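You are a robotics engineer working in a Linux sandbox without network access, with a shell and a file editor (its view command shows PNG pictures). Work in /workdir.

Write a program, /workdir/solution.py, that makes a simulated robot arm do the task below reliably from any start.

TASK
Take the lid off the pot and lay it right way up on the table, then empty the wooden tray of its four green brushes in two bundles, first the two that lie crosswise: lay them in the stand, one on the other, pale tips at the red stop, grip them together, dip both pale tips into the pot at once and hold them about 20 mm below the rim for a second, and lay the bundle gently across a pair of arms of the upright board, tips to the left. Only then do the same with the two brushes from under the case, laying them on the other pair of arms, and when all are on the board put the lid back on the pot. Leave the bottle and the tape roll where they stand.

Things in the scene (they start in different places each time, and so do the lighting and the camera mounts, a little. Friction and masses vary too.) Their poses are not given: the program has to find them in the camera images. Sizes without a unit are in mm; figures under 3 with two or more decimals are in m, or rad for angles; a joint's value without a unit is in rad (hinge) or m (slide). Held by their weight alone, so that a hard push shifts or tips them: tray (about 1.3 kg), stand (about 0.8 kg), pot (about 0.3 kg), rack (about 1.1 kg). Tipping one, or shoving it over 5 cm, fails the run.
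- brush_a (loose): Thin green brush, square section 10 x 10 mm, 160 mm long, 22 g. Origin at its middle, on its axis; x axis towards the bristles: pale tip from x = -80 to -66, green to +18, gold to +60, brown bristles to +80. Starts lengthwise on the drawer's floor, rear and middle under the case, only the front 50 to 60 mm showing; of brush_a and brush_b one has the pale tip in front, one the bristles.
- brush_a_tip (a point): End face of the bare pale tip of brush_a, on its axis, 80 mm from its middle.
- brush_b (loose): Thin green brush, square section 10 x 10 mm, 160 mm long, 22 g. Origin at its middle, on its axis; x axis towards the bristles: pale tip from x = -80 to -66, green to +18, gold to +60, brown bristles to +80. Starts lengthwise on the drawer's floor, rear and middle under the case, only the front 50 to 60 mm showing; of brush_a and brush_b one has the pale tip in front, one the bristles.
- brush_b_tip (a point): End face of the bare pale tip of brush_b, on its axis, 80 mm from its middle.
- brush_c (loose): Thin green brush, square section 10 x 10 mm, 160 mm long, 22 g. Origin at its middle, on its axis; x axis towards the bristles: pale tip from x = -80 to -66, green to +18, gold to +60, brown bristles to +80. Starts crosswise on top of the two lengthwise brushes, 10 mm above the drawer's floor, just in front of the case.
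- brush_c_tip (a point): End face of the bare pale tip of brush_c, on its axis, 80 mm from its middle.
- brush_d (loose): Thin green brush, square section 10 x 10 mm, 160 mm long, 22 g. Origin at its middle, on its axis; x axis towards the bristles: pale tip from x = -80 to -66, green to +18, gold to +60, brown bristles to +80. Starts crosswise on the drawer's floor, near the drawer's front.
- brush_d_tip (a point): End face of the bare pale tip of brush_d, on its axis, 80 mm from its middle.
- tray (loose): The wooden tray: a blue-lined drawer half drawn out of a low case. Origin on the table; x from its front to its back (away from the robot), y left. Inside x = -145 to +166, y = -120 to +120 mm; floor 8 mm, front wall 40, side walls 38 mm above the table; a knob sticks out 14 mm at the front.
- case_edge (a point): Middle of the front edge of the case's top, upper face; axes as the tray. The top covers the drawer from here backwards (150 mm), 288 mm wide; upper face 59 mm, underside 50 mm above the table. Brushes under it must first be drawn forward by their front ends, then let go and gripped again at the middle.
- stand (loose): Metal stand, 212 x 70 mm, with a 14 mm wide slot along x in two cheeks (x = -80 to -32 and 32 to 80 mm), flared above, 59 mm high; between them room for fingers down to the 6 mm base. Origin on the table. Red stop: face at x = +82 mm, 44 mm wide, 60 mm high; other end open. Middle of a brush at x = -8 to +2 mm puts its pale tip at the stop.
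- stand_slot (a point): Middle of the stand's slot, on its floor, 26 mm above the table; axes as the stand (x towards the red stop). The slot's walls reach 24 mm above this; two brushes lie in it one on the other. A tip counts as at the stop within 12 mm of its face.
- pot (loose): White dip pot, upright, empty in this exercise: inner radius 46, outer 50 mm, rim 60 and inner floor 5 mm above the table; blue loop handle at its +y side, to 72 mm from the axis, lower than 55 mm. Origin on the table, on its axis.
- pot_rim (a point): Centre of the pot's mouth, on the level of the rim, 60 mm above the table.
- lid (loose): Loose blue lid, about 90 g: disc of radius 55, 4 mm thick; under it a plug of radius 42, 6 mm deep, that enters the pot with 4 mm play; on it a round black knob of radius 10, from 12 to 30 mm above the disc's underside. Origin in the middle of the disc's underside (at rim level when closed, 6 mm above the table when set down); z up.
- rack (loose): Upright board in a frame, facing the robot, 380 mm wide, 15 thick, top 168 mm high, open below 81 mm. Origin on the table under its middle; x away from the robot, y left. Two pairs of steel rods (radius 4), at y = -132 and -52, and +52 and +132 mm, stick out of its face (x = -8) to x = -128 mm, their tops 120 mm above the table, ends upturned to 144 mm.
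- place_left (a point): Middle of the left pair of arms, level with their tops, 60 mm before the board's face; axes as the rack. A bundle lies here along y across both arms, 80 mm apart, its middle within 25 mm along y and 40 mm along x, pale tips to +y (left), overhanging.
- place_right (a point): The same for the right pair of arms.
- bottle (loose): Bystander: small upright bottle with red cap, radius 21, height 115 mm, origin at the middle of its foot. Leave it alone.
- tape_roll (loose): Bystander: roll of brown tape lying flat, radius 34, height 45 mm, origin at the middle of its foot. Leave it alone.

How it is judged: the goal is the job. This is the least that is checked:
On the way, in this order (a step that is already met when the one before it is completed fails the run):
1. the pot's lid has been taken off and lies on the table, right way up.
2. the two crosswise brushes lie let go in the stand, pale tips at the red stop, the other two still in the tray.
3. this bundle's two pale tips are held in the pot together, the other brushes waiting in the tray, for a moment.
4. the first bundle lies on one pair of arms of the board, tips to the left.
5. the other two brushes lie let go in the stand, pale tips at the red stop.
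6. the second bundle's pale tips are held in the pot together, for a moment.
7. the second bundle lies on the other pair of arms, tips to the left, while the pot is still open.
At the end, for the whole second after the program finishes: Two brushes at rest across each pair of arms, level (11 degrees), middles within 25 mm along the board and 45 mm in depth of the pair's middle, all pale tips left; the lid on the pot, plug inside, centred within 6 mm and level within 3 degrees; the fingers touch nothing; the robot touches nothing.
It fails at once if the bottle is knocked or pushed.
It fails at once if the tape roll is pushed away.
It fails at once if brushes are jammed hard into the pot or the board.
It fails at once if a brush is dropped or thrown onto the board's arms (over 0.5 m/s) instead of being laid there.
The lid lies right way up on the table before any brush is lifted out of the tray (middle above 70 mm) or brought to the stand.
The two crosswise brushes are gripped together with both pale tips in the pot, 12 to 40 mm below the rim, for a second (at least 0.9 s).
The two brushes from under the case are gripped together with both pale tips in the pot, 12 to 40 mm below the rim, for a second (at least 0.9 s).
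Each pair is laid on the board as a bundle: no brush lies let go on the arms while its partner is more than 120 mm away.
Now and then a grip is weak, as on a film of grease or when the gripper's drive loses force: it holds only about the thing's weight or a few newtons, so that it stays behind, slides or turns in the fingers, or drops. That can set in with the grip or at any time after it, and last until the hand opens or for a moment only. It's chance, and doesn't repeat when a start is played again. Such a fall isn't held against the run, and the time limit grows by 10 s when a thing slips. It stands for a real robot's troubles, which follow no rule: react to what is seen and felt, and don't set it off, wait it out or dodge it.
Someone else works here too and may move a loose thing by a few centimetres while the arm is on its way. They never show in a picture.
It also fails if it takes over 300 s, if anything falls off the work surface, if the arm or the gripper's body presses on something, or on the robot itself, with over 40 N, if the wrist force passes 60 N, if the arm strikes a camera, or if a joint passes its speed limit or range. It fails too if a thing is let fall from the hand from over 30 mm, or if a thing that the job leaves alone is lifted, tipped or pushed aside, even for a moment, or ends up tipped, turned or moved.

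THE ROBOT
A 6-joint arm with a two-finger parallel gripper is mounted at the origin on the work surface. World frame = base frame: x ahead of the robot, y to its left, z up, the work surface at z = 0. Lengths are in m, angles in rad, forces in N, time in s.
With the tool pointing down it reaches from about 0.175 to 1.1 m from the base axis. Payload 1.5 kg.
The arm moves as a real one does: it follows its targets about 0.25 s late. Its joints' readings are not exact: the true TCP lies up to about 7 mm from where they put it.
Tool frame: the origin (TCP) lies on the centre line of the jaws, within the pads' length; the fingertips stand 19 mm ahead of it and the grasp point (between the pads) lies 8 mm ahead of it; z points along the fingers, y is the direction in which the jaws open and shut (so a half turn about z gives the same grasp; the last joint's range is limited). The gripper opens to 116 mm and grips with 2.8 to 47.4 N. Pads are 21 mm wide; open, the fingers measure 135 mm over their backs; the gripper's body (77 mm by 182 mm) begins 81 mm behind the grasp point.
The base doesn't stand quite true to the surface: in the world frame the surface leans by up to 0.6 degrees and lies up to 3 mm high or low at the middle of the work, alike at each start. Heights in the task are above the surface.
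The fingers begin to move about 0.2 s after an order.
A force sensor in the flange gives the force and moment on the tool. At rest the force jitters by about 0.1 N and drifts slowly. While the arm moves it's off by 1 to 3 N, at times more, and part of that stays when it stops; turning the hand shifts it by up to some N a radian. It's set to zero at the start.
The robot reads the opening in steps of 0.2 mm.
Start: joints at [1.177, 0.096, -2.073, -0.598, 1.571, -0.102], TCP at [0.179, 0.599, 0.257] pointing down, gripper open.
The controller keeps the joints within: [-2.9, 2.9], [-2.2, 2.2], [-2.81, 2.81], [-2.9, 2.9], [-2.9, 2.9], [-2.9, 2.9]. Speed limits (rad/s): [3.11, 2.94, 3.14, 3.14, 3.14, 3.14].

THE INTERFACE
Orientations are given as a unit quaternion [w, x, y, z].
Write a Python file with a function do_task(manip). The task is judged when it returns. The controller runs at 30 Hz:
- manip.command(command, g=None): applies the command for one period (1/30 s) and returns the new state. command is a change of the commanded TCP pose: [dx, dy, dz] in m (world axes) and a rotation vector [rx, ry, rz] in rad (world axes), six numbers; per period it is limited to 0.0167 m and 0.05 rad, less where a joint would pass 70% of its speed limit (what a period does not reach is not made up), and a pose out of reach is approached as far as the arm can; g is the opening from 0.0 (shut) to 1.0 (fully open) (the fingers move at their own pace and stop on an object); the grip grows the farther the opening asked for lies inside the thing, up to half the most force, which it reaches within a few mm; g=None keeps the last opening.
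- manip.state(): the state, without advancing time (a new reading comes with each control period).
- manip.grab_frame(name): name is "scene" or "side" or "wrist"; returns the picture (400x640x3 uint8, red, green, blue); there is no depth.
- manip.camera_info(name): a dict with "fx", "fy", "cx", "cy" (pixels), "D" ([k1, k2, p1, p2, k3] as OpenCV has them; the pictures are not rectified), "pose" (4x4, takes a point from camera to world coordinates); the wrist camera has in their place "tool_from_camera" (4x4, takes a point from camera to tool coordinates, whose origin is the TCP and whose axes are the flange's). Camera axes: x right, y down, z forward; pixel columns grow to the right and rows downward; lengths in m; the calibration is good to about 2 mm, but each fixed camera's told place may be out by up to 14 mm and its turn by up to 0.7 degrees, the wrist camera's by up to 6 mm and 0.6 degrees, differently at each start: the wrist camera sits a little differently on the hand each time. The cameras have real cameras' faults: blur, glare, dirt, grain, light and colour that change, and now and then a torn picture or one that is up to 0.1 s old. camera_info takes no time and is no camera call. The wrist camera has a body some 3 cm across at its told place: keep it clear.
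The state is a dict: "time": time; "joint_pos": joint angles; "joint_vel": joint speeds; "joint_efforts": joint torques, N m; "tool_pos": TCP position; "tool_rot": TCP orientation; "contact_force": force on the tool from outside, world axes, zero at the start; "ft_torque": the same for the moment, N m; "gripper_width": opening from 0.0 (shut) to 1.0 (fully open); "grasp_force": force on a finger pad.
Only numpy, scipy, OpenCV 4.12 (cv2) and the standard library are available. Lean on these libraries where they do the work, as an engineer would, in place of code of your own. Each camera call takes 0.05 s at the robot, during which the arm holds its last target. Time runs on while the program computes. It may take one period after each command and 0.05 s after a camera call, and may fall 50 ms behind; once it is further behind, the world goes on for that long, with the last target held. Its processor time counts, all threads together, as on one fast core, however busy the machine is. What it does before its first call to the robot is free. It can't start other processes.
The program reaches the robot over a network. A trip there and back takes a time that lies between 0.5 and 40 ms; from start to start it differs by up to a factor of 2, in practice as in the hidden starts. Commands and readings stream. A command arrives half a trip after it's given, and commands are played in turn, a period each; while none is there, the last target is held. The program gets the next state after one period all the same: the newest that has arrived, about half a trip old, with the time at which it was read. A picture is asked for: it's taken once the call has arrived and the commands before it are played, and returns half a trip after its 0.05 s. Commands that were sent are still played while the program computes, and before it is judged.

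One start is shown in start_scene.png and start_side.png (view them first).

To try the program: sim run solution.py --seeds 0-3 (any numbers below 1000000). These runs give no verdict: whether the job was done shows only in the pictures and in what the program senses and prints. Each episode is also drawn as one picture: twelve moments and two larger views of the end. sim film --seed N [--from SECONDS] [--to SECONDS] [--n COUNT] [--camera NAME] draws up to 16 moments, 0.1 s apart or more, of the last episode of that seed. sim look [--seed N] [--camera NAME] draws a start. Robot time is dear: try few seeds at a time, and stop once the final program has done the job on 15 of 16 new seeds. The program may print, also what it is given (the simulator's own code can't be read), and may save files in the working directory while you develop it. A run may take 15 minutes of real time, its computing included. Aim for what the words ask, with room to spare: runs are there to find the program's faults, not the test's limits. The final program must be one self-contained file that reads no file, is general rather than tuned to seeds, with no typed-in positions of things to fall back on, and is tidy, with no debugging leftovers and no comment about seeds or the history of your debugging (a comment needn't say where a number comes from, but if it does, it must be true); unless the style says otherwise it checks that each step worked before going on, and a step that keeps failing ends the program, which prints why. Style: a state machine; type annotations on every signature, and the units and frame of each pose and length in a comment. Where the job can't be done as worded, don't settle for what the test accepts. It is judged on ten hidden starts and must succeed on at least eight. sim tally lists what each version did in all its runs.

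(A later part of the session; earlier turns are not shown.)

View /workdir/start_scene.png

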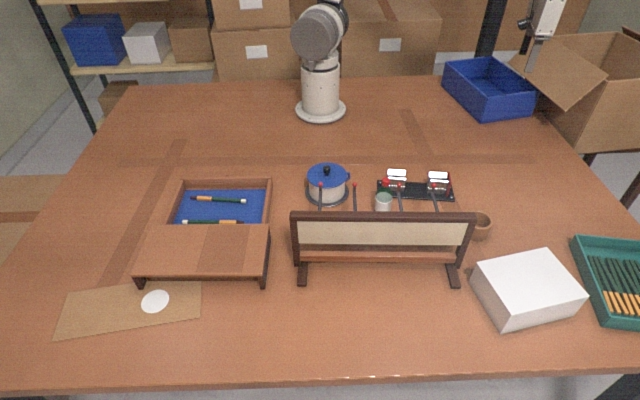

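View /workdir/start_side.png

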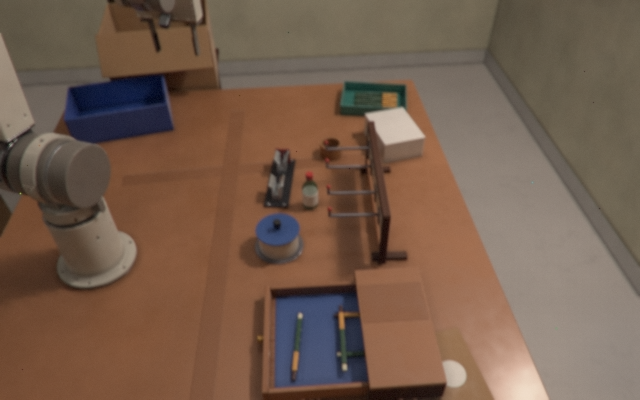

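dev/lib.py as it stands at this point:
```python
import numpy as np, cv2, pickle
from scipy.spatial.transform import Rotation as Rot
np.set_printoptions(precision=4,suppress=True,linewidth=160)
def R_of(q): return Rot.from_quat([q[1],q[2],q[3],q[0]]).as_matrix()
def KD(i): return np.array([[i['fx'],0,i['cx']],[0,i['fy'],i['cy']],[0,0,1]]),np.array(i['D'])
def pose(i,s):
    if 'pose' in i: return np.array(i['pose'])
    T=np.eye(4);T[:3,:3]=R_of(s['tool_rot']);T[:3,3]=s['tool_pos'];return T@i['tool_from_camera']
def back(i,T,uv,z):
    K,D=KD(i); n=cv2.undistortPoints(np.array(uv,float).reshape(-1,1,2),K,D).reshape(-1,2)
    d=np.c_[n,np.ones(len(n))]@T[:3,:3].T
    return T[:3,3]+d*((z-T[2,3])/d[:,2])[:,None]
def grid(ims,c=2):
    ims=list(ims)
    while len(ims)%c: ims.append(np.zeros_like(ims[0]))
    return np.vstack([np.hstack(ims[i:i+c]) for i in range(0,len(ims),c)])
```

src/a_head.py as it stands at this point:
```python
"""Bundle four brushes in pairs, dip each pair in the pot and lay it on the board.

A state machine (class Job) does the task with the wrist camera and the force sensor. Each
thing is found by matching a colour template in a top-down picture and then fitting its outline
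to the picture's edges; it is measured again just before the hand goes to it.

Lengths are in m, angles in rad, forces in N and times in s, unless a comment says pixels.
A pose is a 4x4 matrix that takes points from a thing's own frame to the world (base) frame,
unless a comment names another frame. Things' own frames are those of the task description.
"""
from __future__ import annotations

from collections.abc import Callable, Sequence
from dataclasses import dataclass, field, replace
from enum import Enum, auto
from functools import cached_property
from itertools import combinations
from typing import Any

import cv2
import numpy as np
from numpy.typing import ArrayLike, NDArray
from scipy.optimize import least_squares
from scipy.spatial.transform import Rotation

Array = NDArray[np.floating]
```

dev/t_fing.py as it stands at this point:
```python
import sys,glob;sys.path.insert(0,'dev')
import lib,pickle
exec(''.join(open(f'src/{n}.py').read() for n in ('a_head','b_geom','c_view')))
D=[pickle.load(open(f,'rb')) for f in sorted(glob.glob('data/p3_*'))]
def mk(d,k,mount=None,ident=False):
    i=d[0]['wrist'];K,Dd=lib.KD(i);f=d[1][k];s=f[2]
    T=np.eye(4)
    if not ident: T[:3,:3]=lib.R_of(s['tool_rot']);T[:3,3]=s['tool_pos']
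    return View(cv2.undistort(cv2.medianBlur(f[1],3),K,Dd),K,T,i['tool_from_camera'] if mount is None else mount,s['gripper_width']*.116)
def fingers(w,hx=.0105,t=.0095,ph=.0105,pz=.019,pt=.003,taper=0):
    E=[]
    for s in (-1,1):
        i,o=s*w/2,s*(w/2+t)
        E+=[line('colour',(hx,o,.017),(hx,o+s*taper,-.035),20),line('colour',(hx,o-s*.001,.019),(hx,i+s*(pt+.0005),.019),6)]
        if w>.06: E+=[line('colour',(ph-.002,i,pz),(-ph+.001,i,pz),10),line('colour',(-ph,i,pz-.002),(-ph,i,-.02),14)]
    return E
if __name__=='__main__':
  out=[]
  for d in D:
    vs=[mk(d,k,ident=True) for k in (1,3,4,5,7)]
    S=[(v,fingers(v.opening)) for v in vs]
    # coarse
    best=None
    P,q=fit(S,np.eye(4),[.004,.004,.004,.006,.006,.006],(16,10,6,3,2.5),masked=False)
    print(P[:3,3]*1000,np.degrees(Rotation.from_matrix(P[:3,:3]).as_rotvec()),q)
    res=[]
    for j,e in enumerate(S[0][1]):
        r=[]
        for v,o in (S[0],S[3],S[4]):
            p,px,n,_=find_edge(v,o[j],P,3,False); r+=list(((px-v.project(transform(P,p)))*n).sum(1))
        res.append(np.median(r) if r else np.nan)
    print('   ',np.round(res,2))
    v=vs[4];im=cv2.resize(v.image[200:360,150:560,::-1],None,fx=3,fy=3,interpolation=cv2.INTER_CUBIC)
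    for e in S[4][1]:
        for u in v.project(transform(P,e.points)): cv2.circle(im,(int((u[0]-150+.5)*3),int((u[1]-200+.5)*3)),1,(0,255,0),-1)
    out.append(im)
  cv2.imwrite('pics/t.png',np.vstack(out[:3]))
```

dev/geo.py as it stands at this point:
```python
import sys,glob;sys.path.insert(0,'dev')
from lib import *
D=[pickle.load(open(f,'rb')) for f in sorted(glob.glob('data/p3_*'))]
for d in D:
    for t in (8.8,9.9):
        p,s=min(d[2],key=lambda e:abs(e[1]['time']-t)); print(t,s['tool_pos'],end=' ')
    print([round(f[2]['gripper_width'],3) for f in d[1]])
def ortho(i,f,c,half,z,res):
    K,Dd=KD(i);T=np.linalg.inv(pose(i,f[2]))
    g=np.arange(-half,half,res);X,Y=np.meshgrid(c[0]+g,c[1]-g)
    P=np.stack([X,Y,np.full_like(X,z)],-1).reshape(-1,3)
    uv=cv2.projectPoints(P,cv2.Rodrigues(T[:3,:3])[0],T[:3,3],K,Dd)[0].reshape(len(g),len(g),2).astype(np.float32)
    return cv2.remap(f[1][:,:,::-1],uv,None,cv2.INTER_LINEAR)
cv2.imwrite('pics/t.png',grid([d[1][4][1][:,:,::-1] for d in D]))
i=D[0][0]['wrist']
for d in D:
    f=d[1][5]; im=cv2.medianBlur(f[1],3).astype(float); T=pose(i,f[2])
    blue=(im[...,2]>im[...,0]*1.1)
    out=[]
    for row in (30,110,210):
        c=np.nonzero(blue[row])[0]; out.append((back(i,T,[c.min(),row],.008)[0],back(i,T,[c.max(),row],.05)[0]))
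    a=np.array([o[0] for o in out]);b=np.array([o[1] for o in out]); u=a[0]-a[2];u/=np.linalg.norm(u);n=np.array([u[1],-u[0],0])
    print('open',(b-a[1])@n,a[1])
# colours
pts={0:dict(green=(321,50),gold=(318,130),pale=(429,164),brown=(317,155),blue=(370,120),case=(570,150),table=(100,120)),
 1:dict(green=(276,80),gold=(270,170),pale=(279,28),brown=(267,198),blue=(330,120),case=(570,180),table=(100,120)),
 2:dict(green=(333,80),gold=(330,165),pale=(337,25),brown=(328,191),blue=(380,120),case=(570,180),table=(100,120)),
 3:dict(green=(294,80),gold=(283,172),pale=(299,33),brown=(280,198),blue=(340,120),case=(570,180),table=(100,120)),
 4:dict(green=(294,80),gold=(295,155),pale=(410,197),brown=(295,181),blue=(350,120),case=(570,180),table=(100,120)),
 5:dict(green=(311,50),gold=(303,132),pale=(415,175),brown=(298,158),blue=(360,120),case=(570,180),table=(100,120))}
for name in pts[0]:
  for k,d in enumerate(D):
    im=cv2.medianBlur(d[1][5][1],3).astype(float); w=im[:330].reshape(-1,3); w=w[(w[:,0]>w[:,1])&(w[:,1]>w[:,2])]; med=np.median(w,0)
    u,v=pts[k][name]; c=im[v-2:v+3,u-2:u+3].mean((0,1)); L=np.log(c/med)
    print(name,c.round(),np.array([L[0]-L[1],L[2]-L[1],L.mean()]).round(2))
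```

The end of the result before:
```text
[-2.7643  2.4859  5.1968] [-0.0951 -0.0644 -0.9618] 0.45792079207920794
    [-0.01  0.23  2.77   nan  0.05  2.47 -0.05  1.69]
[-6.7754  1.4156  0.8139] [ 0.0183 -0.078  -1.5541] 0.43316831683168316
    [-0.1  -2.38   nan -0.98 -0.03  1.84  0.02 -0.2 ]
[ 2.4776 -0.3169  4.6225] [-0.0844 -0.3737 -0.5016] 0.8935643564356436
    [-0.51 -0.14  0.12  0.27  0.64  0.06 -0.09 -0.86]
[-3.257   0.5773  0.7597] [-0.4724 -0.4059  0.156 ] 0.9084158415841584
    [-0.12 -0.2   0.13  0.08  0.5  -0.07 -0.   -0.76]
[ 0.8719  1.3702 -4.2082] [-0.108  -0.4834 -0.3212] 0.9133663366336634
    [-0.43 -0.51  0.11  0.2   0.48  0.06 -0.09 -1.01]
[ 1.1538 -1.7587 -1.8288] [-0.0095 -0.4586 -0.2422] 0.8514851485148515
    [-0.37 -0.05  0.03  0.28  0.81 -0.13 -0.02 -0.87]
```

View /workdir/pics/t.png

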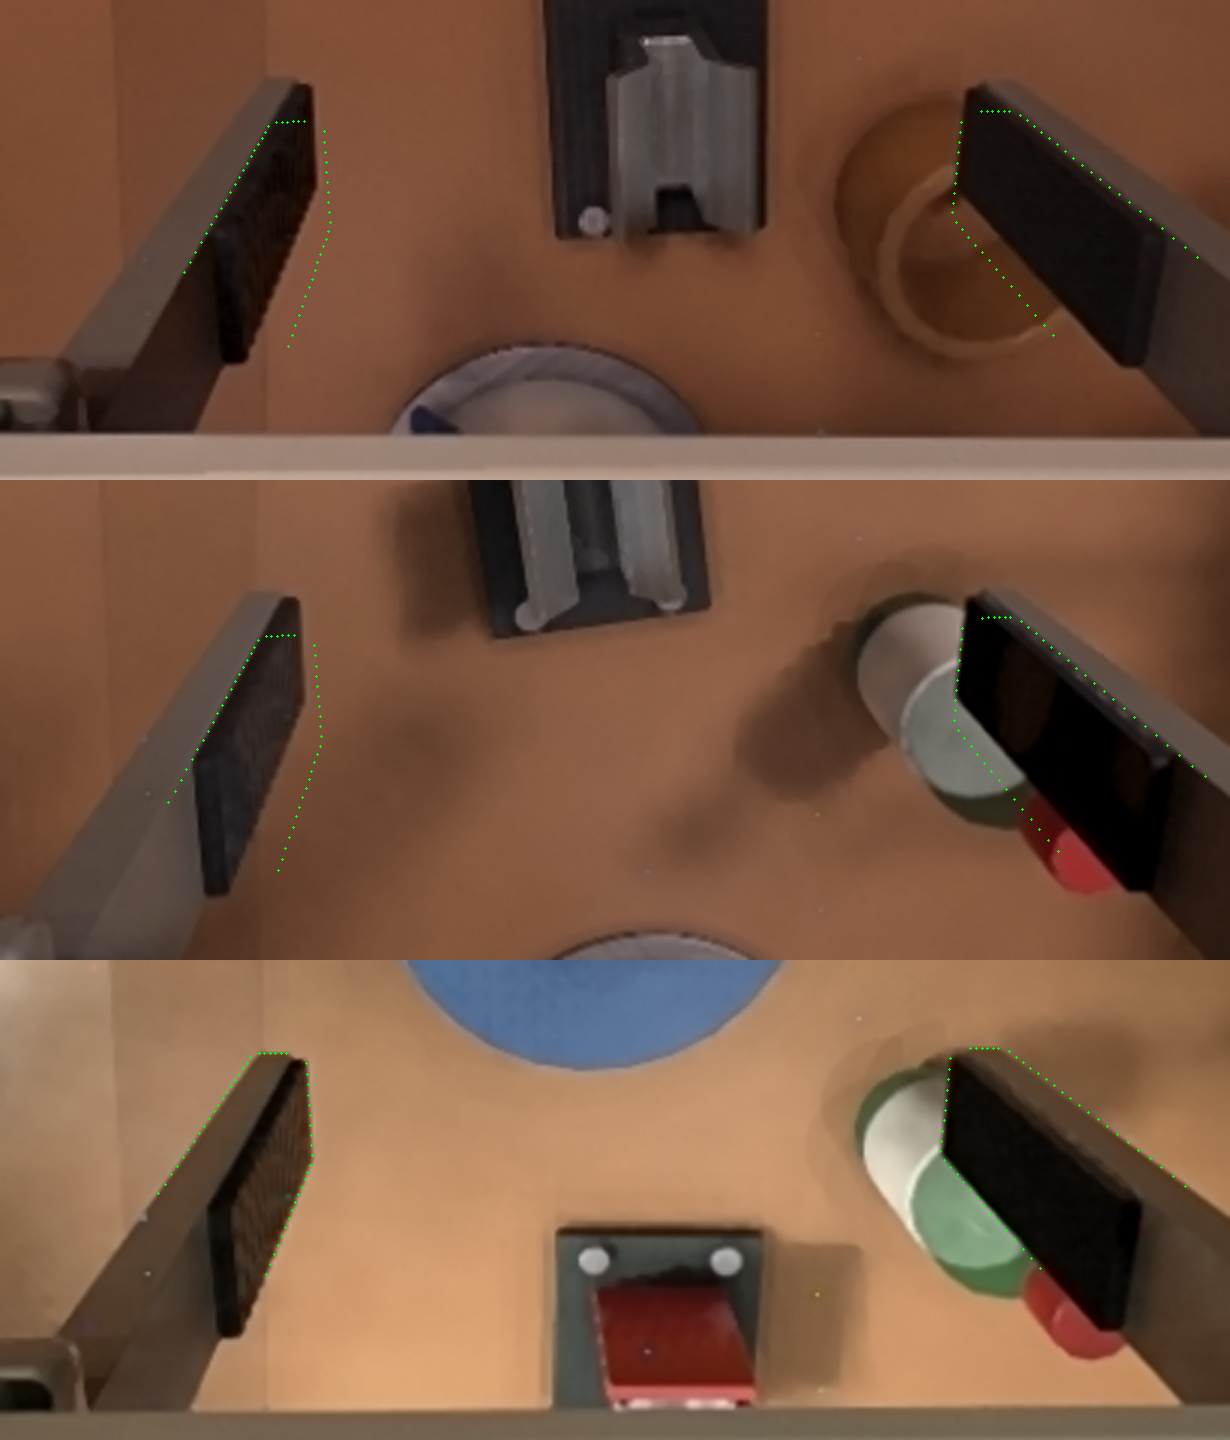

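```bash
cd /workdir && cat > dev/t_fing2.py <<'EOF'
__name__='x'
exec(open('dev/t_fing.py').read())
import time
def coarse(S):
    steps=np.arange(-.008,.0081,.001)
    shifts=np.stack(np.meshgrid(steps,steps,steps),-1).reshape(-1,1,3)
    votes=0
    for v,o in S:
        c=v.cues['colour']
        g=np.sqrt((cv2.Sobel(c,-1,1,0)**2+cv2.Sobel(c,-1,0,1)**2).sum(2))/8
        g=cv2.GaussianBlur(np.minimum(g,.08),(0,0),1.0)
        votes=votes+sample(g,v.project(np.concatenate([e.points for e in o])+shifts)).sum(1)
    return make_pose(shifts[np.argmax(votes),0])
allf=[];Ps=[]
for d in D:
    vs=[mk(d,k,ident=True) for k in (1,3,4,5,7)]
    S=[(v,fingers(v.opening)) for v in vs]
    t=time.time();P0=coarse(S[:3]);t1=time.time()
    P,q=fit(S,P0,[.002,.002,.002,.004,.004,.006],(4,2.5,2.5),masked=False)
    print(P0[:3,3]*1000,P[:3,3]*1000,np.degrees(Rotation.from_matrix(P[:3,:3]).as_rotvec()),q,t1-t,time.time()-t1)
    Ps.append(P)
    allf.append([(v,[(find_edge(v,e,P,2.5,False),e) for e in o]) for v,o in S])
# joint fit of the model
def res(x):
    hx,t,pz,taper,dw=x[:5]; r=[]
    for k,fs in enumerate(allf):
        c=x[5+6*k:11+6*k]; dM=make_pose(c[:3]/1000,*np.radians(c[3:]))
        for v,es in fs:
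            v2=View(v.image,v.intrinsics,v.tool,v.mount@dM,v.opening)
            M=fingers(v.opening+dw/1000,hx/1000,t/1000,.0105,pz/1000,.003,taper/1000)
            for ((p,px,n,_),e),m in zip(es,M):
                idx=[np.argmin(np.abs(e.points-q).sum(1)) for q in p]
                if idx: r.append(((v2.project(m.points[idx])-px)*n).sum(1))
        r.append(c/[3,3,3,.3,.3,.3]*.7)
    return np.concatenate(r)
x0=[10.5,9.5,19,0,0]
for P in Ps:
    m=D[0][0]['wrist']['tool_from_camera'];dM=np.linalg.inv(m)@np.linalg.inv(P)@m
    x0+=list(dM[:3,3]*1000)+list(Rotation.from_matrix(dM[:3,:3]).as_euler('ZYX',degrees=True))
s=least_squares(res,x0,loss='soft_l1',f_scale=.5,max_nfev=15)
print(s.x[:5]);print(s.x[5:].reshape(-1,6));print(np.median(np.abs(s.fun)))
EOF
python3 dev/t_fing2.py
```

```text
Traceback (most recent call last):
  File "/workdir/dev/t_fing2.py", line 2, in <module>
    exec(open('dev/t_fing.py').read())
    ~~~~^^^^^^^^^^^^^^^^^^^^^^^^^^^^^^
  File "<string>", line 3, in <module>
  File "<string>", line 116, in <module>
AttributeError: 'NoneType' object has no attribute '__dict__'. Did you mean: '__dir__'?
```

```bash
cd /workdir && python3 - <<'EOF'
s=open('src/a_head.py').read().replace("from __future__ import annotations\n\n","")
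open('src/a_head.py','w').write(s)
EOF
python3 dev/t_fing2.py
```

```text
[5. 1. 4.] [5.4098 1.1408 2.5614] [-0.1623 -0.1987  0.0958] 0.9108910891089109 0.2116832733154297 0.11023545265197754
[ 2.  0. -3.] [ 1.7442 -0.2514 -2.6839] [ 0.034  -0.3784 -0.201 ] 0.8514851485148515 0.19672465324401855 0.09522151947021484
[2. 0. 6.] [ 2.4931 -0.3186  4.5905] [-0.0775 -0.2873 -0.5068] 0.8836633663366337 0.13631153106689453 0.07100486755371094
[-3.  0.  0.] [-3.2303  0.5907  0.6601] [-0.4102 -0.2852  0.1785] 0.905940594059406 0.13392066955566406 0.06889581680297852
[ 1.  1. -5.] [ 0.8973  1.3653 -4.3   ] [-0.0973 -0.3602 -0.3244] 0.9034653465346535 0.13344597816467285 0.07265496253967285
[ 1. -2. -1.] [ 1.1678 -1.9084 -1.7964] [-0.2676 -0.3607 -0.4254] 0.8514851485148515 0.12923955917358398 0.06785917282104492
[ 9.3048  9.2724 17.0589  1.0894 -0.294 ]
[[-1.3827  7.1868 -2.1681 -0.1559  0.0324  0.0598]
 [-0.907   3.2715  1.7712  0.0517  0.359   0.4427]
 [ 0.5386  5.1429 -4.9743  0.4813 -0.0081  0.2108]
 [-0.3846 -1.1389 -2.7642 -0.3261 -0.1564  0.2112]
 [-1.6319  1.6708  3.2118  0.2754  0.1088  0.3292]
 [ 2.6292  2.7177  0.5642  0.3018 -0.199   0.3776]]
0.13074602938462268
```

```bash
cd /workdir && sed -i 's/hx\/1000,t\/1000,.0105,pz\/1000/hx\/1000,t\/1000,pz\/1000,.019/; s/x0=\[10.5,9.5,19,0,0\]/x0=[10.5,9.5,10.5,0,0]/; s/r.append(c\/\[3,3,3,.3,.3,.3\]\*.7)/r.append(c\/[3,3,3,.3,.3,.3]*.7); r.append([(hx-pz-0.7)*5])/' dev/t_fing2.py && python3 dev/t_fing2.py | tail -8
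```

```text
[10.5984  8.7878  9.8979  1.1646  0.546 ]
[[-1.0079  5.4923 -2.0429 -0.1633 -0.1111 -0.0671]
 [-0.5024  1.449   2.0083  0.0473  0.2036  0.2688]
 [ 0.866   3.3567 -4.8092  0.4707 -0.1318  0.0543]
 [ 0.0165 -2.9783 -2.5602 -0.3302 -0.3067  0.0354]
 [-1.271  -0.1545  3.4075  0.2603 -0.0361  0.1522]
 [ 2.9636  0.8341  0.8219  0.3004 -0.3238  0.1844]]
0.166492630118992
```

```bash
cd /workdir && cat > src/d_things.py <<'EOF'
# ---------------------------------------------------------------------------------------------
# The things. `near` is a pose to search round and `reach` how far (m).
# ---------------------------------------------------------------------------------------------
def yaw_range(middle: float, spread: float, step: float) -> Array:
    """Yaws (rad) up to `spread` degrees from `middle` (rad), `step` degrees apart."""
    return middle + np.radians(np.arange(-spread, spread + step / 2, step))


def frame_of(cue: str, height: float, box: tuple[float, float, float, float], width: float,
             weight: float) -> list[Patch]:
    """Four strips of `width` round the box x0, x1, y0, y1 (m) that share `weight`."""
    x0, x1, y0, y1 = box
    strips = [(x0 - width, x0, y0, y1), (x1, x1 + width, y0, y1), (x0, x1, y0 - width, y0), (x0, x1, y1, y1 + width)]
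    return [Patch(cue, height, rectangle(*strip), weight / 4) for strip in strips]


def finger_outline(opening: float) -> list[Edge]:
    """The fingers' silhouette as the wrist camera sees it (tool frame, m)."""
    edges = []
    for side in (-1, 1):
        y = side * opening / 2
        edges += [line("colour", (0.0106, y + side * 0.0091, 0.017), (0.0106, y + side * 0.0102, -0.035), 20),
                  line("colour", (0.0106, y + side * 0.008, FINGERTIP), (0.0106, y + side * 0.004, FINGERTIP), 6)]
        if opening > 0.06:
            y += side * 0.0003
            edges += [line("colour", (0.008, y, FINGERTIP), (-0.009, y, FINGERTIP), 10),
                      line("colour", (-0.0099, y, 0.017), (-0.0099, y, -0.020), 14)]
    return edges


def calibrate_mount(views: Sequence[View]) -> Array:
    """The camera's true pose in the tool frame, from where the fingers show in its pictures."""
    sights = [(replace(view, tool=np.eye(4)), finger_outline(view.opening)) for view in views]
    steps = np.arange(-0.008, 0.0081, 0.001)
    shifts = np.stack(np.meshgrid(steps, steps, steps), -1).reshape(-1, 1, 3)
    votes = np.zeros(len(shifts))
    for view, outline in sights:
        colour = view.cues["colour"]
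        slope = np.sqrt((cv2.Sobel(colour, -1, 1, 0) ** 2 + cv2.Sobel(colour, -1, 0, 1) ** 2).sum(axis=2)) / 8
        slope = cv2.GaussianBlur(np.minimum(slope, 0.08), (0, 0), 1.0)
        votes += sample(slope, view.project(np.concatenate([edge.points for edge in outline]) + shifts)).sum(axis=1)
    hand, share = fit(sights, make_pose(shifts[np.argmax(votes), 0]), [0.002] * 3 + [0.003, 0.003, 0.006],
                      (4, 2.5, 2.5), masked=False)
    if share < 0.55:
        raise Failure("the fingers do not show clearly in the wrist picture")
    return np.linalg.inv(hand) @ views[0].mount


def spot_lid(views: Sequence[View], near: Array, reach: ArrayLike) -> Array:
    """Rough pose of the lid, at the height of `near`."""
    template = [Patch("blue", LID_THICKNESS, ring(0.020, LID_RADIUS - 0.004), 1.0),
                Patch("blue", LID_THICKNESS, ring(LID_RADIUS + 0.003, LID_RADIUS + 0.015), -1.0)]
    pose, score = match(views, template, near[:3, 3], reach, 0.0, 0.002).best()
    if score < 0.4:
        raise Failure("the lid is not to be seen")
    return pose


def measure_lid(view: View, near: Array, reach: float) -> Array:
    """Pose of the lid, taken as level; fails unless its knob shows on top."""
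    slack = (0.01, 0.01, 0.03, 0, 0, 0)
    pose, _ = fit([(view, [hoop("blue", LID_RADIUS, LID_THICKNESS)])], spot_lid([view], near, reach), slack, (20, 8, 3))
    pose, share = fit([(view, [hoop("colour", LID_RADIUS, LID_THICKNESS)])], pose, slack, (2.5, 2))
    if share < 0.5:
        raise Failure("the lid's edge does not fit")
    return pose


def spot_stand(views: Sequence[View], near: Array, reach: ArrayLike, yaws: Array, cell: float) -> Array:
    """Rough pose of the stand."""
    template = [Patch("grey", STAND_BASE, rectangle(-STAND_HALF_X, STAND_HALF_X, -STAND_HALF_Y, STAND_HALF_Y), 1.0),
                Patch("red", 0.050, rectangle(STOP_FACE - 0.003, STOP_FACE + 0.009, -STOP_HALF_Y, STOP_HALF_Y), 0.4),
                *frame_of("grey", STAND_BASE, (-STAND_HALF_X, STAND_HALF_X, -STAND_HALF_Y, STAND_HALF_Y), 0.012, -1.0)]
    pose, score = match(views, template, near[:3, 3], reach, yaws, cell).best()
    if score < 0.35:
        raise Failure("the stand is not to be seen")
    return pose


def measure_stand(view: View, near: Array, height_slack: float) -> Array:
    """Pose of the stand from the edges of its base plate; its height may change by `height_slack` (m)."""
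    corners = np.c_[rectangle(-STAND_HALF_X, STAND_HALF_X, -STAND_HALF_Y, STAND_HALF_Y), np.full(4, STAND_BASE)]
    pose = spot_stand([view], near, 0.06, yaw_range(yaw_of(near), 21, 3), 0.002)
    for cue, reaches in (("grey", (8, 4)), ("colour", (3, 2))):
        outline = [line(cue, corners[i - 1], corners[i], 40 if i % 2 else 20) for i in range(4)]
        pose, share = fit([(view, outline)], pose, (0.005, 0.005, height_slack, 0, 0, 0.05), reaches)
    if share < 0.5:
        raise Failure("the stand's edges do not fit")
    return pose


def spot_rack(views: Sequence[View], near: Array, reach: ArrayLike, yaws: Array) -> Array:
    """Rough pose of the rack, from its rods and their red ends."""
    template = []
    for y in ROD_Y:
        template += [Patch("red", BALL_Z, circle(0.006) + (0, y), 0.25),
                     Patch("red", BALL_Z, ring(0.009, 0.014) + (0, y), -0.25),
                     Patch("grey", ROD_TOP, rectangle(0.015, 0.100, y - 0.004, y + 0.004), 0.1)]
    anchor = transform(near, (BALL_X, 0, 0))
    pose, score = match(views, template, anchor, reach, yaws, 0.003).best()
    if score < 0.25:
        raise Failure("the board's arms are not to be seen")
    return pose @ make_pose((-BALL_X, 0, 0))


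def measure_rack(view: View, near: Array) -> Array:
    """Pose of the rack from the red ends of its rods."""
    pose = spot_rack([view], near, 0.05, yaw_range(yaw_of(near), 12, 1.5))
    outline = [Edge("red", np.c_[circle(0.0055, 24) + (BALL_X, y), np.full(25, BALL_Z)]) for y in ROD_Y]
    pose, share = fit([(view, outline)], pose, (0.006, 0.006, 0.004, 0, 0, 0.04), (6, 4, 3))
    if share < 0.45:
        raise Failure("the ends of the board's arms do not fit")
    return pose


def spot_tray(views: Sequence[View], near: Array, reach: ArrayLike, yaws: Array) -> Array:
    """Rough pose of the tray, from the open part of its blue lining."""
    box = (TRAY_FRONT, CASE_EDGE, -TRAY_SIDE, TRAY_SIDE)
    template = [Patch("blue", 0.025, rectangle(*box), 1.0), *frame_of("blue", 0.025, box, 0.025, -1.0)]
    pose, score = match(views, template, near[:3, 3], reach, yaws, 0.004).best()
    if score < 0.35:
        raise Failure("the tray is not to be seen")
    return pose


def measure_tray(view: View, near: Array) -> Array:
    """Pose of the tray, at the height of `near`, with the camera over the open drawer."""
    pose = spot_tray([view], near, 0.06, yaw_range(yaw_of(near), 15, 3))
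    front, side, floor = TRAY_FRONT, TRAY_SIDE, TRAY_FLOOR
    case = CASE_UNDER if local(pose, view.camera[:3, 3])[0] < CASE_EDGE else CASE_TOP
    outline = [line("blue", (front, side - 0.01, floor), (front, 0.01 - side, floor), 30),
               line("blue", (front + 0.01, -side, floor), (0.01, -side, floor), 20),
               line("blue", (CASE_EDGE, -0.085, case), (CASE_EDGE, 0.085, case), 30),
               line("blue", (0.01, side, floor), (front + 0.01, side, floor), 20)]
    pose, share = fit([(view, outline)], pose, (0.01, 0.01, 0, 0, 0, 0.05), (14, 6, 4))
    if share < 0.2:
        raise Failure("the drawer's edges do not fit")
    return pose


def spot_brushes(views: Sequence[View], near: Array, reach: ArrayLike, yaws: Array) -> list[Array]:
    """Rough poses of the brushes that show, best first, at the height of `near`."""
    half = BRUSH_SIDE / 2
    template = [Patch("green", 0.0, rectangle(PALE_END, GREEN_END, -0.004, 0.004), 0.6),
                Patch("green", 0.0, rectangle(PALE_END, GREEN_END, half + 0.003, half + 0.008), -0.25),
                Patch("green", 0.0, rectangle(PALE_END, GREEN_END, -half - 0.008, -half - 0.003), -0.25),
                Patch("green", 0.0, rectangle(-BRUSH_HALF, PALE_END, -0.004, 0.004), -0.15),
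                Patch("green", 0.0, rectangle(GREEN_END, GOLD_END, -0.004, 0.004), -0.2),
                Patch("gold", 0.0, rectangle(GREEN_END, GOLD_END, -0.004, 0.004), 0.25),
                Patch("pale", 0.0, rectangle(-BRUSH_HALF, PALE_END, -0.004, 0.004), 0.2)]
    scores = match(views, template, near[:3, 3], reach, yaws, 0.002)
    poses = []
    while (best := scores.best())[1] > 0.45:
        poses.append(best[0])
        offsets = np.abs(local(best[0], scores.positions()))
        scores.score[(offsets[..., 0] < 0.1) & (offsets[..., 1] < 0.009)
                     & (np.abs(np.sin(scores.yaw - yaw_of(best[0]))) < 0.4)] = 0
        scores.score[np.linalg.norm(offsets, axis=2) < 0.009] = 0
    return poses


def brush_outline(view: View, pose: Array) -> list[Edge]:
    """The green part's sides and the colour changes on top of a brush (brush frame, m)."""
    half = BRUSH_SIDE / 2
    camera_y = local(pose, view.camera[:3, 3])[1]
    left_z, right_z = (-half if camera_y > half else half), (-half if camera_y < -half else half)
    start, end = PALE_END + 0.003, GREEN_END - 0.003
    return [line("green", (start, -half, right_z), (end, -half, right_z), 16),
            line("green", (end, half, left_z), (start, half, left_z), 16),
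            line("gold", (GREEN_END + 0.003, -half, right_z), (GOLD_END - 0.003, -half, right_z), 8),
            line("gold", (GOLD_END - 0.003, half, left_z), (GREEN_END + 0.003, half, left_z), 8),
            line("light", (PALE_END, -0.003, half), (PALE_END, 0.003, half), 10),
            line("light", (GREEN_END, 0.003, half), (GREEN_END, -0.003, half), 10),
            line("light", (GOLD_END, -0.003, half), (GOLD_END, 0.003, half), 10)]


def measure_brush(views: Sequence[View], near: Array, height_slack: float, pitch_slack: float = 0.0) -> Array:
    """Pose of the brush that lies within a few mm of `near`; the slacks are in m and rad."""
    pose, share = fit([(view, brush_outline(view, near)) for view in views], near,
                      (0.005, 0.005, height_slack, 0, pitch_slack, 0.06), (10, 6, 3, 2.5))
    if share < 0.4:
        raise Failure("the brush's edges do not fit")
    return pose


EOF
cat > dev/t_things.py <<'EOF'
import sys,glob,time;sys.path.insert(0,'dev')
import lib,pickle
exec(''.join(open(f'src/{n}.py').read() for n in ('a_head','b_geom','c_view','d_things')))
D=[pickle.load(open(f,'rb')) for f in sorted(glob.glob('data/p3_*'))]
def mk(d,k,mount=None):
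    i=d[0]['wrist'];K,Dd=lib.KD(i);f=d[1][k];s=f[2]
    T=np.eye(4);T[:3,:3]=lib.R_of(s['tool_rot']);T[:3,3]=s['tool_pos']
    return View(cv2.undistort(cv2.medianBlur(f[1],3),K,Dd),K,T,i['tool_from_camera'] if mount is None else mount,s['gripper_width']*.116)
def f(P): return '(%.1f %.1f %.1f yaw %.1f)'%(*(P[:3,3]*1000),np.degrees(yaw_of(P)))
_fit=fit
def fit(S,*a,**k):
    P,q=_fit(S,*a,**k); last[:]=[S,P,q]; return P,q
last=[]
def draw(ims):
    S,P,q=last
    for v,o in S:
        im=ims.setdefault(id(v),cv2.resize(v.image[...,::-1],None,fx=1,fy=1))
        for e in o:
            for u in v.project(transform(P,e.points)): cv2.circle(im,(int(round(u[0])),int(round(u[1]))),0,(0,255,255),-1)
    return '%s q%.2f'%(f(P),q)
out=[];cu=[]
for d in D:
    m=calibrate_mount([mk(d,k) for k in (1,3,4)]); V=[mk(d,k,m) for k in range(9)]; ims={}
    S=[V[1],V[3],V[4]];C=make_pose((.5,0,0));R=(.25,.5);t=time.time()
    lid=spot_lid(S,make_pose((.5,0,.06)),R);t1=time.time()
    st=spot_stand(S,C,R,yaw_range(0,180,10),.004);t2=time.time()
    ra=spot_rack(S,make_pose((.75,0,0)),R,yaw_range(0,30,2));t3=time.time()
    tr=spot_tray(S,C,R,yaw_range(0,30,5))
    print('--',f(lid),f(st),f(ra),f(tr),np.diff([t,t1,t2,t3,time.time()]).round(2))
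    vl,vs=(V[6],V[7]) if lid[1,3]<.12 else (V[7],V[6])
    for name,fn in (('lid',lambda:measure_lid(vl,lid,.05)),('stand',lambda:measure_stand(vs,st,.004)),('rack',lambda:measure_rack(V[8],ra)),('tray',lambda:measure_tray(V[5],tr))):
        t=time.time()
        try: fn(); print(name,draw(ims),round(time.time()-t,2))
        except Failure as e: print(name,e,last[2])
    t=time.time();B=spot_brushes([V[5]],tr@make_pose((-.055,0,.018)),(.09,.1),yaw_range(0,180,4));print(len(B),time.time()-t)
    for b in B:
        try: measure_brush([V[5]],b,.008); print('brush',draw(ims))
        except Failure as e: print(e,f(b))
    out+=[ims.get(id(v),v.image) for v in (V[5],vs,vl,V[8])]
    v=V[3]; cu+=[(np.dstack([v.cues['blue'],v.cues['green'],v.cues['red']])*255*(.5+.5*v.clear[...,None])+40*(1-v.clear[...,None])).astype(np.uint8),(np.dstack([v.cues['grey'],v.cues['pale'],v.cues['gold']])*255).astype(np.uint8)]
cv2.imwrite('pics/t.png',lib.grid(out[:8]));cv2.imwrite('pics/t2.png',lib.grid(cu[:2]+cu[6:]))
EOF
python3 dev/t_things.py
```

View /workdir/pics/t.png

View /workdir/pics/t2.png

```text
-- (428.0 22.0 60.0 yaw 0.0) (448.0 232.0 0.0 yaw 90.0) (716.9 79.5 0.0 yaw -2.0) (564.0 -280.0 0.0 yaw 0.0) [0.06 0.06 0.13 0.02]
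lid (421.4 22.9 53.9 yaw 0.0) q1.00 0.03
stand (450.4 231.0 -8.3 yaw 93.3) q0.99 0.08
rack (712.6 77.2 -5.2 yaw -3.5) q0.72 0.07
tray (565.4 -299.7 0.0 yaw -2.3) q0.27 0.05
1 0.12801408767700195
brush (567.5 -276.1 19.2 yaw 85.5) q0.57
-- (460.0 -12.0 60.0 yaw 0.0) (436.0 248.0 0.0 yaw 100.0) (723.0 111.0 0.0 yaw 0.0) (524.0 -312.0 0.0 yaw 0.0) [0.06 0.06 0.12 0.02]
lid (459.8 -13.2 53.4 yaw 0.0) q1.00 0.04
stand (422.1 267.0 -7.7 yaw 98.6) q0.88 0.08
rack (721.0 112.1 -12.4 yaw 1.2) q0.74 0.07
tray (526.0 -310.3 0.0 yaw 0.6) q0.60 0.06
2 0.1189723014831543
brush (526.6 -307.5 19.6 yaw 86.3) q0.49
brush (432.5 -304.7 10.1 yaw -96.5) q0.69
-- (432.0 250.0 60.0 yaw 0.0) (456.0 8.0 0.0 yaw 90.0) (728.7 86.9 0.0 yaw 4.0) (576.0 -296.0 0.0 yaw -5.0) [0.06 0.06 0.12 0.02]
lid (430.1 247.5 52.0 yaw 0.0) q0.96 0.04
stand (459.0 12.9 -22.9 yaw 89.1) q0.82 0.08
rack the board's arms are not to be seen 0.8163265306122449
tray (571.2 -323.5 0.0 yaw -6.5) q0.52 0.04
2 0.13571882247924805
brush (574.3 -289.4 17.8 yaw 86.1) q0.67
brush (481.7 -302.3 7.9 yaw -91.4) q0.63
-- (454.0 246.0 60.0 yaw 0.0) (436.0 24.0 0.0 yaw 80.0) (719.9 106.5 0.0 yaw -2.0) (540.0 -300.0 0.0 yaw -5.0) [0.06 0.06 0.11 0.02]
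lid (453.8 245.7 52.2 yaw 0.0) q1.00 0.03
stand (450.8 13.5 -5.3 yaw 85.1) q0.93 0.08
rack (720.5 105.5 -9.9 yaw -1.8) q0.76 0.07
tray (535.7 -323.5 0.0 yaw -6.0) q0.71 0.04
2 0.12092280387878418
brush (534.2 -312.9 18.8 yaw 86.9) q0.63
brush (441.7 -303.4 10.0 yaw -95.5) q0.59
-- (434.0 226.0 60.0 yaw 0.0) (412.0 -16.0 0.0 yaw 100.0) (714.0 108.0 0.0 yaw 0.0) (552.0 -304.0 0.0 yaw 0.0) [0.07 0.08 0.13 0.02]
lid (432.0 224.0 52.3 yaw 0.0) q0.98 0.04
stand (412.2 -18.5 -7.3 yaw 95.0) q0.99 0.08
rack the board's arms are not to be seen 0.9887640449438202
tray (551.2 -335.7 0.0 yaw -2.2) q0.85 0.04
2 0.1403055191040039
brush (553.2 -300.5 18.6 yaw 85.6) q0.65
brush (446.8 -288.6 9.2 yaw -93.9) q0.56
-- (430.0 244.0 60.0 yaw 0.0) (416.0 8.0 0.0 yaw 80.0) (695.7 60.1 0.0 yaw -4.0) (556.0 -280.0 0.0 yaw -5.0) [0.06 0.06 0.13 0.03]
lid (431.2 244.8 51.3 yaw 0.0) q0.99 0.04
stand (414.7 6.2 -5.8 yaw 78.8) q0.87 0.08
rack (697.2 59.6 -9.4 yaw -4.0) q0.96 0.09
tray (554.1 -327.3 0.0 yaw -3.5) q0.30 0.07
1 0.15004396438598633
brush (556.8 -281.7 17.8 yaw 85.4) q0.53
```

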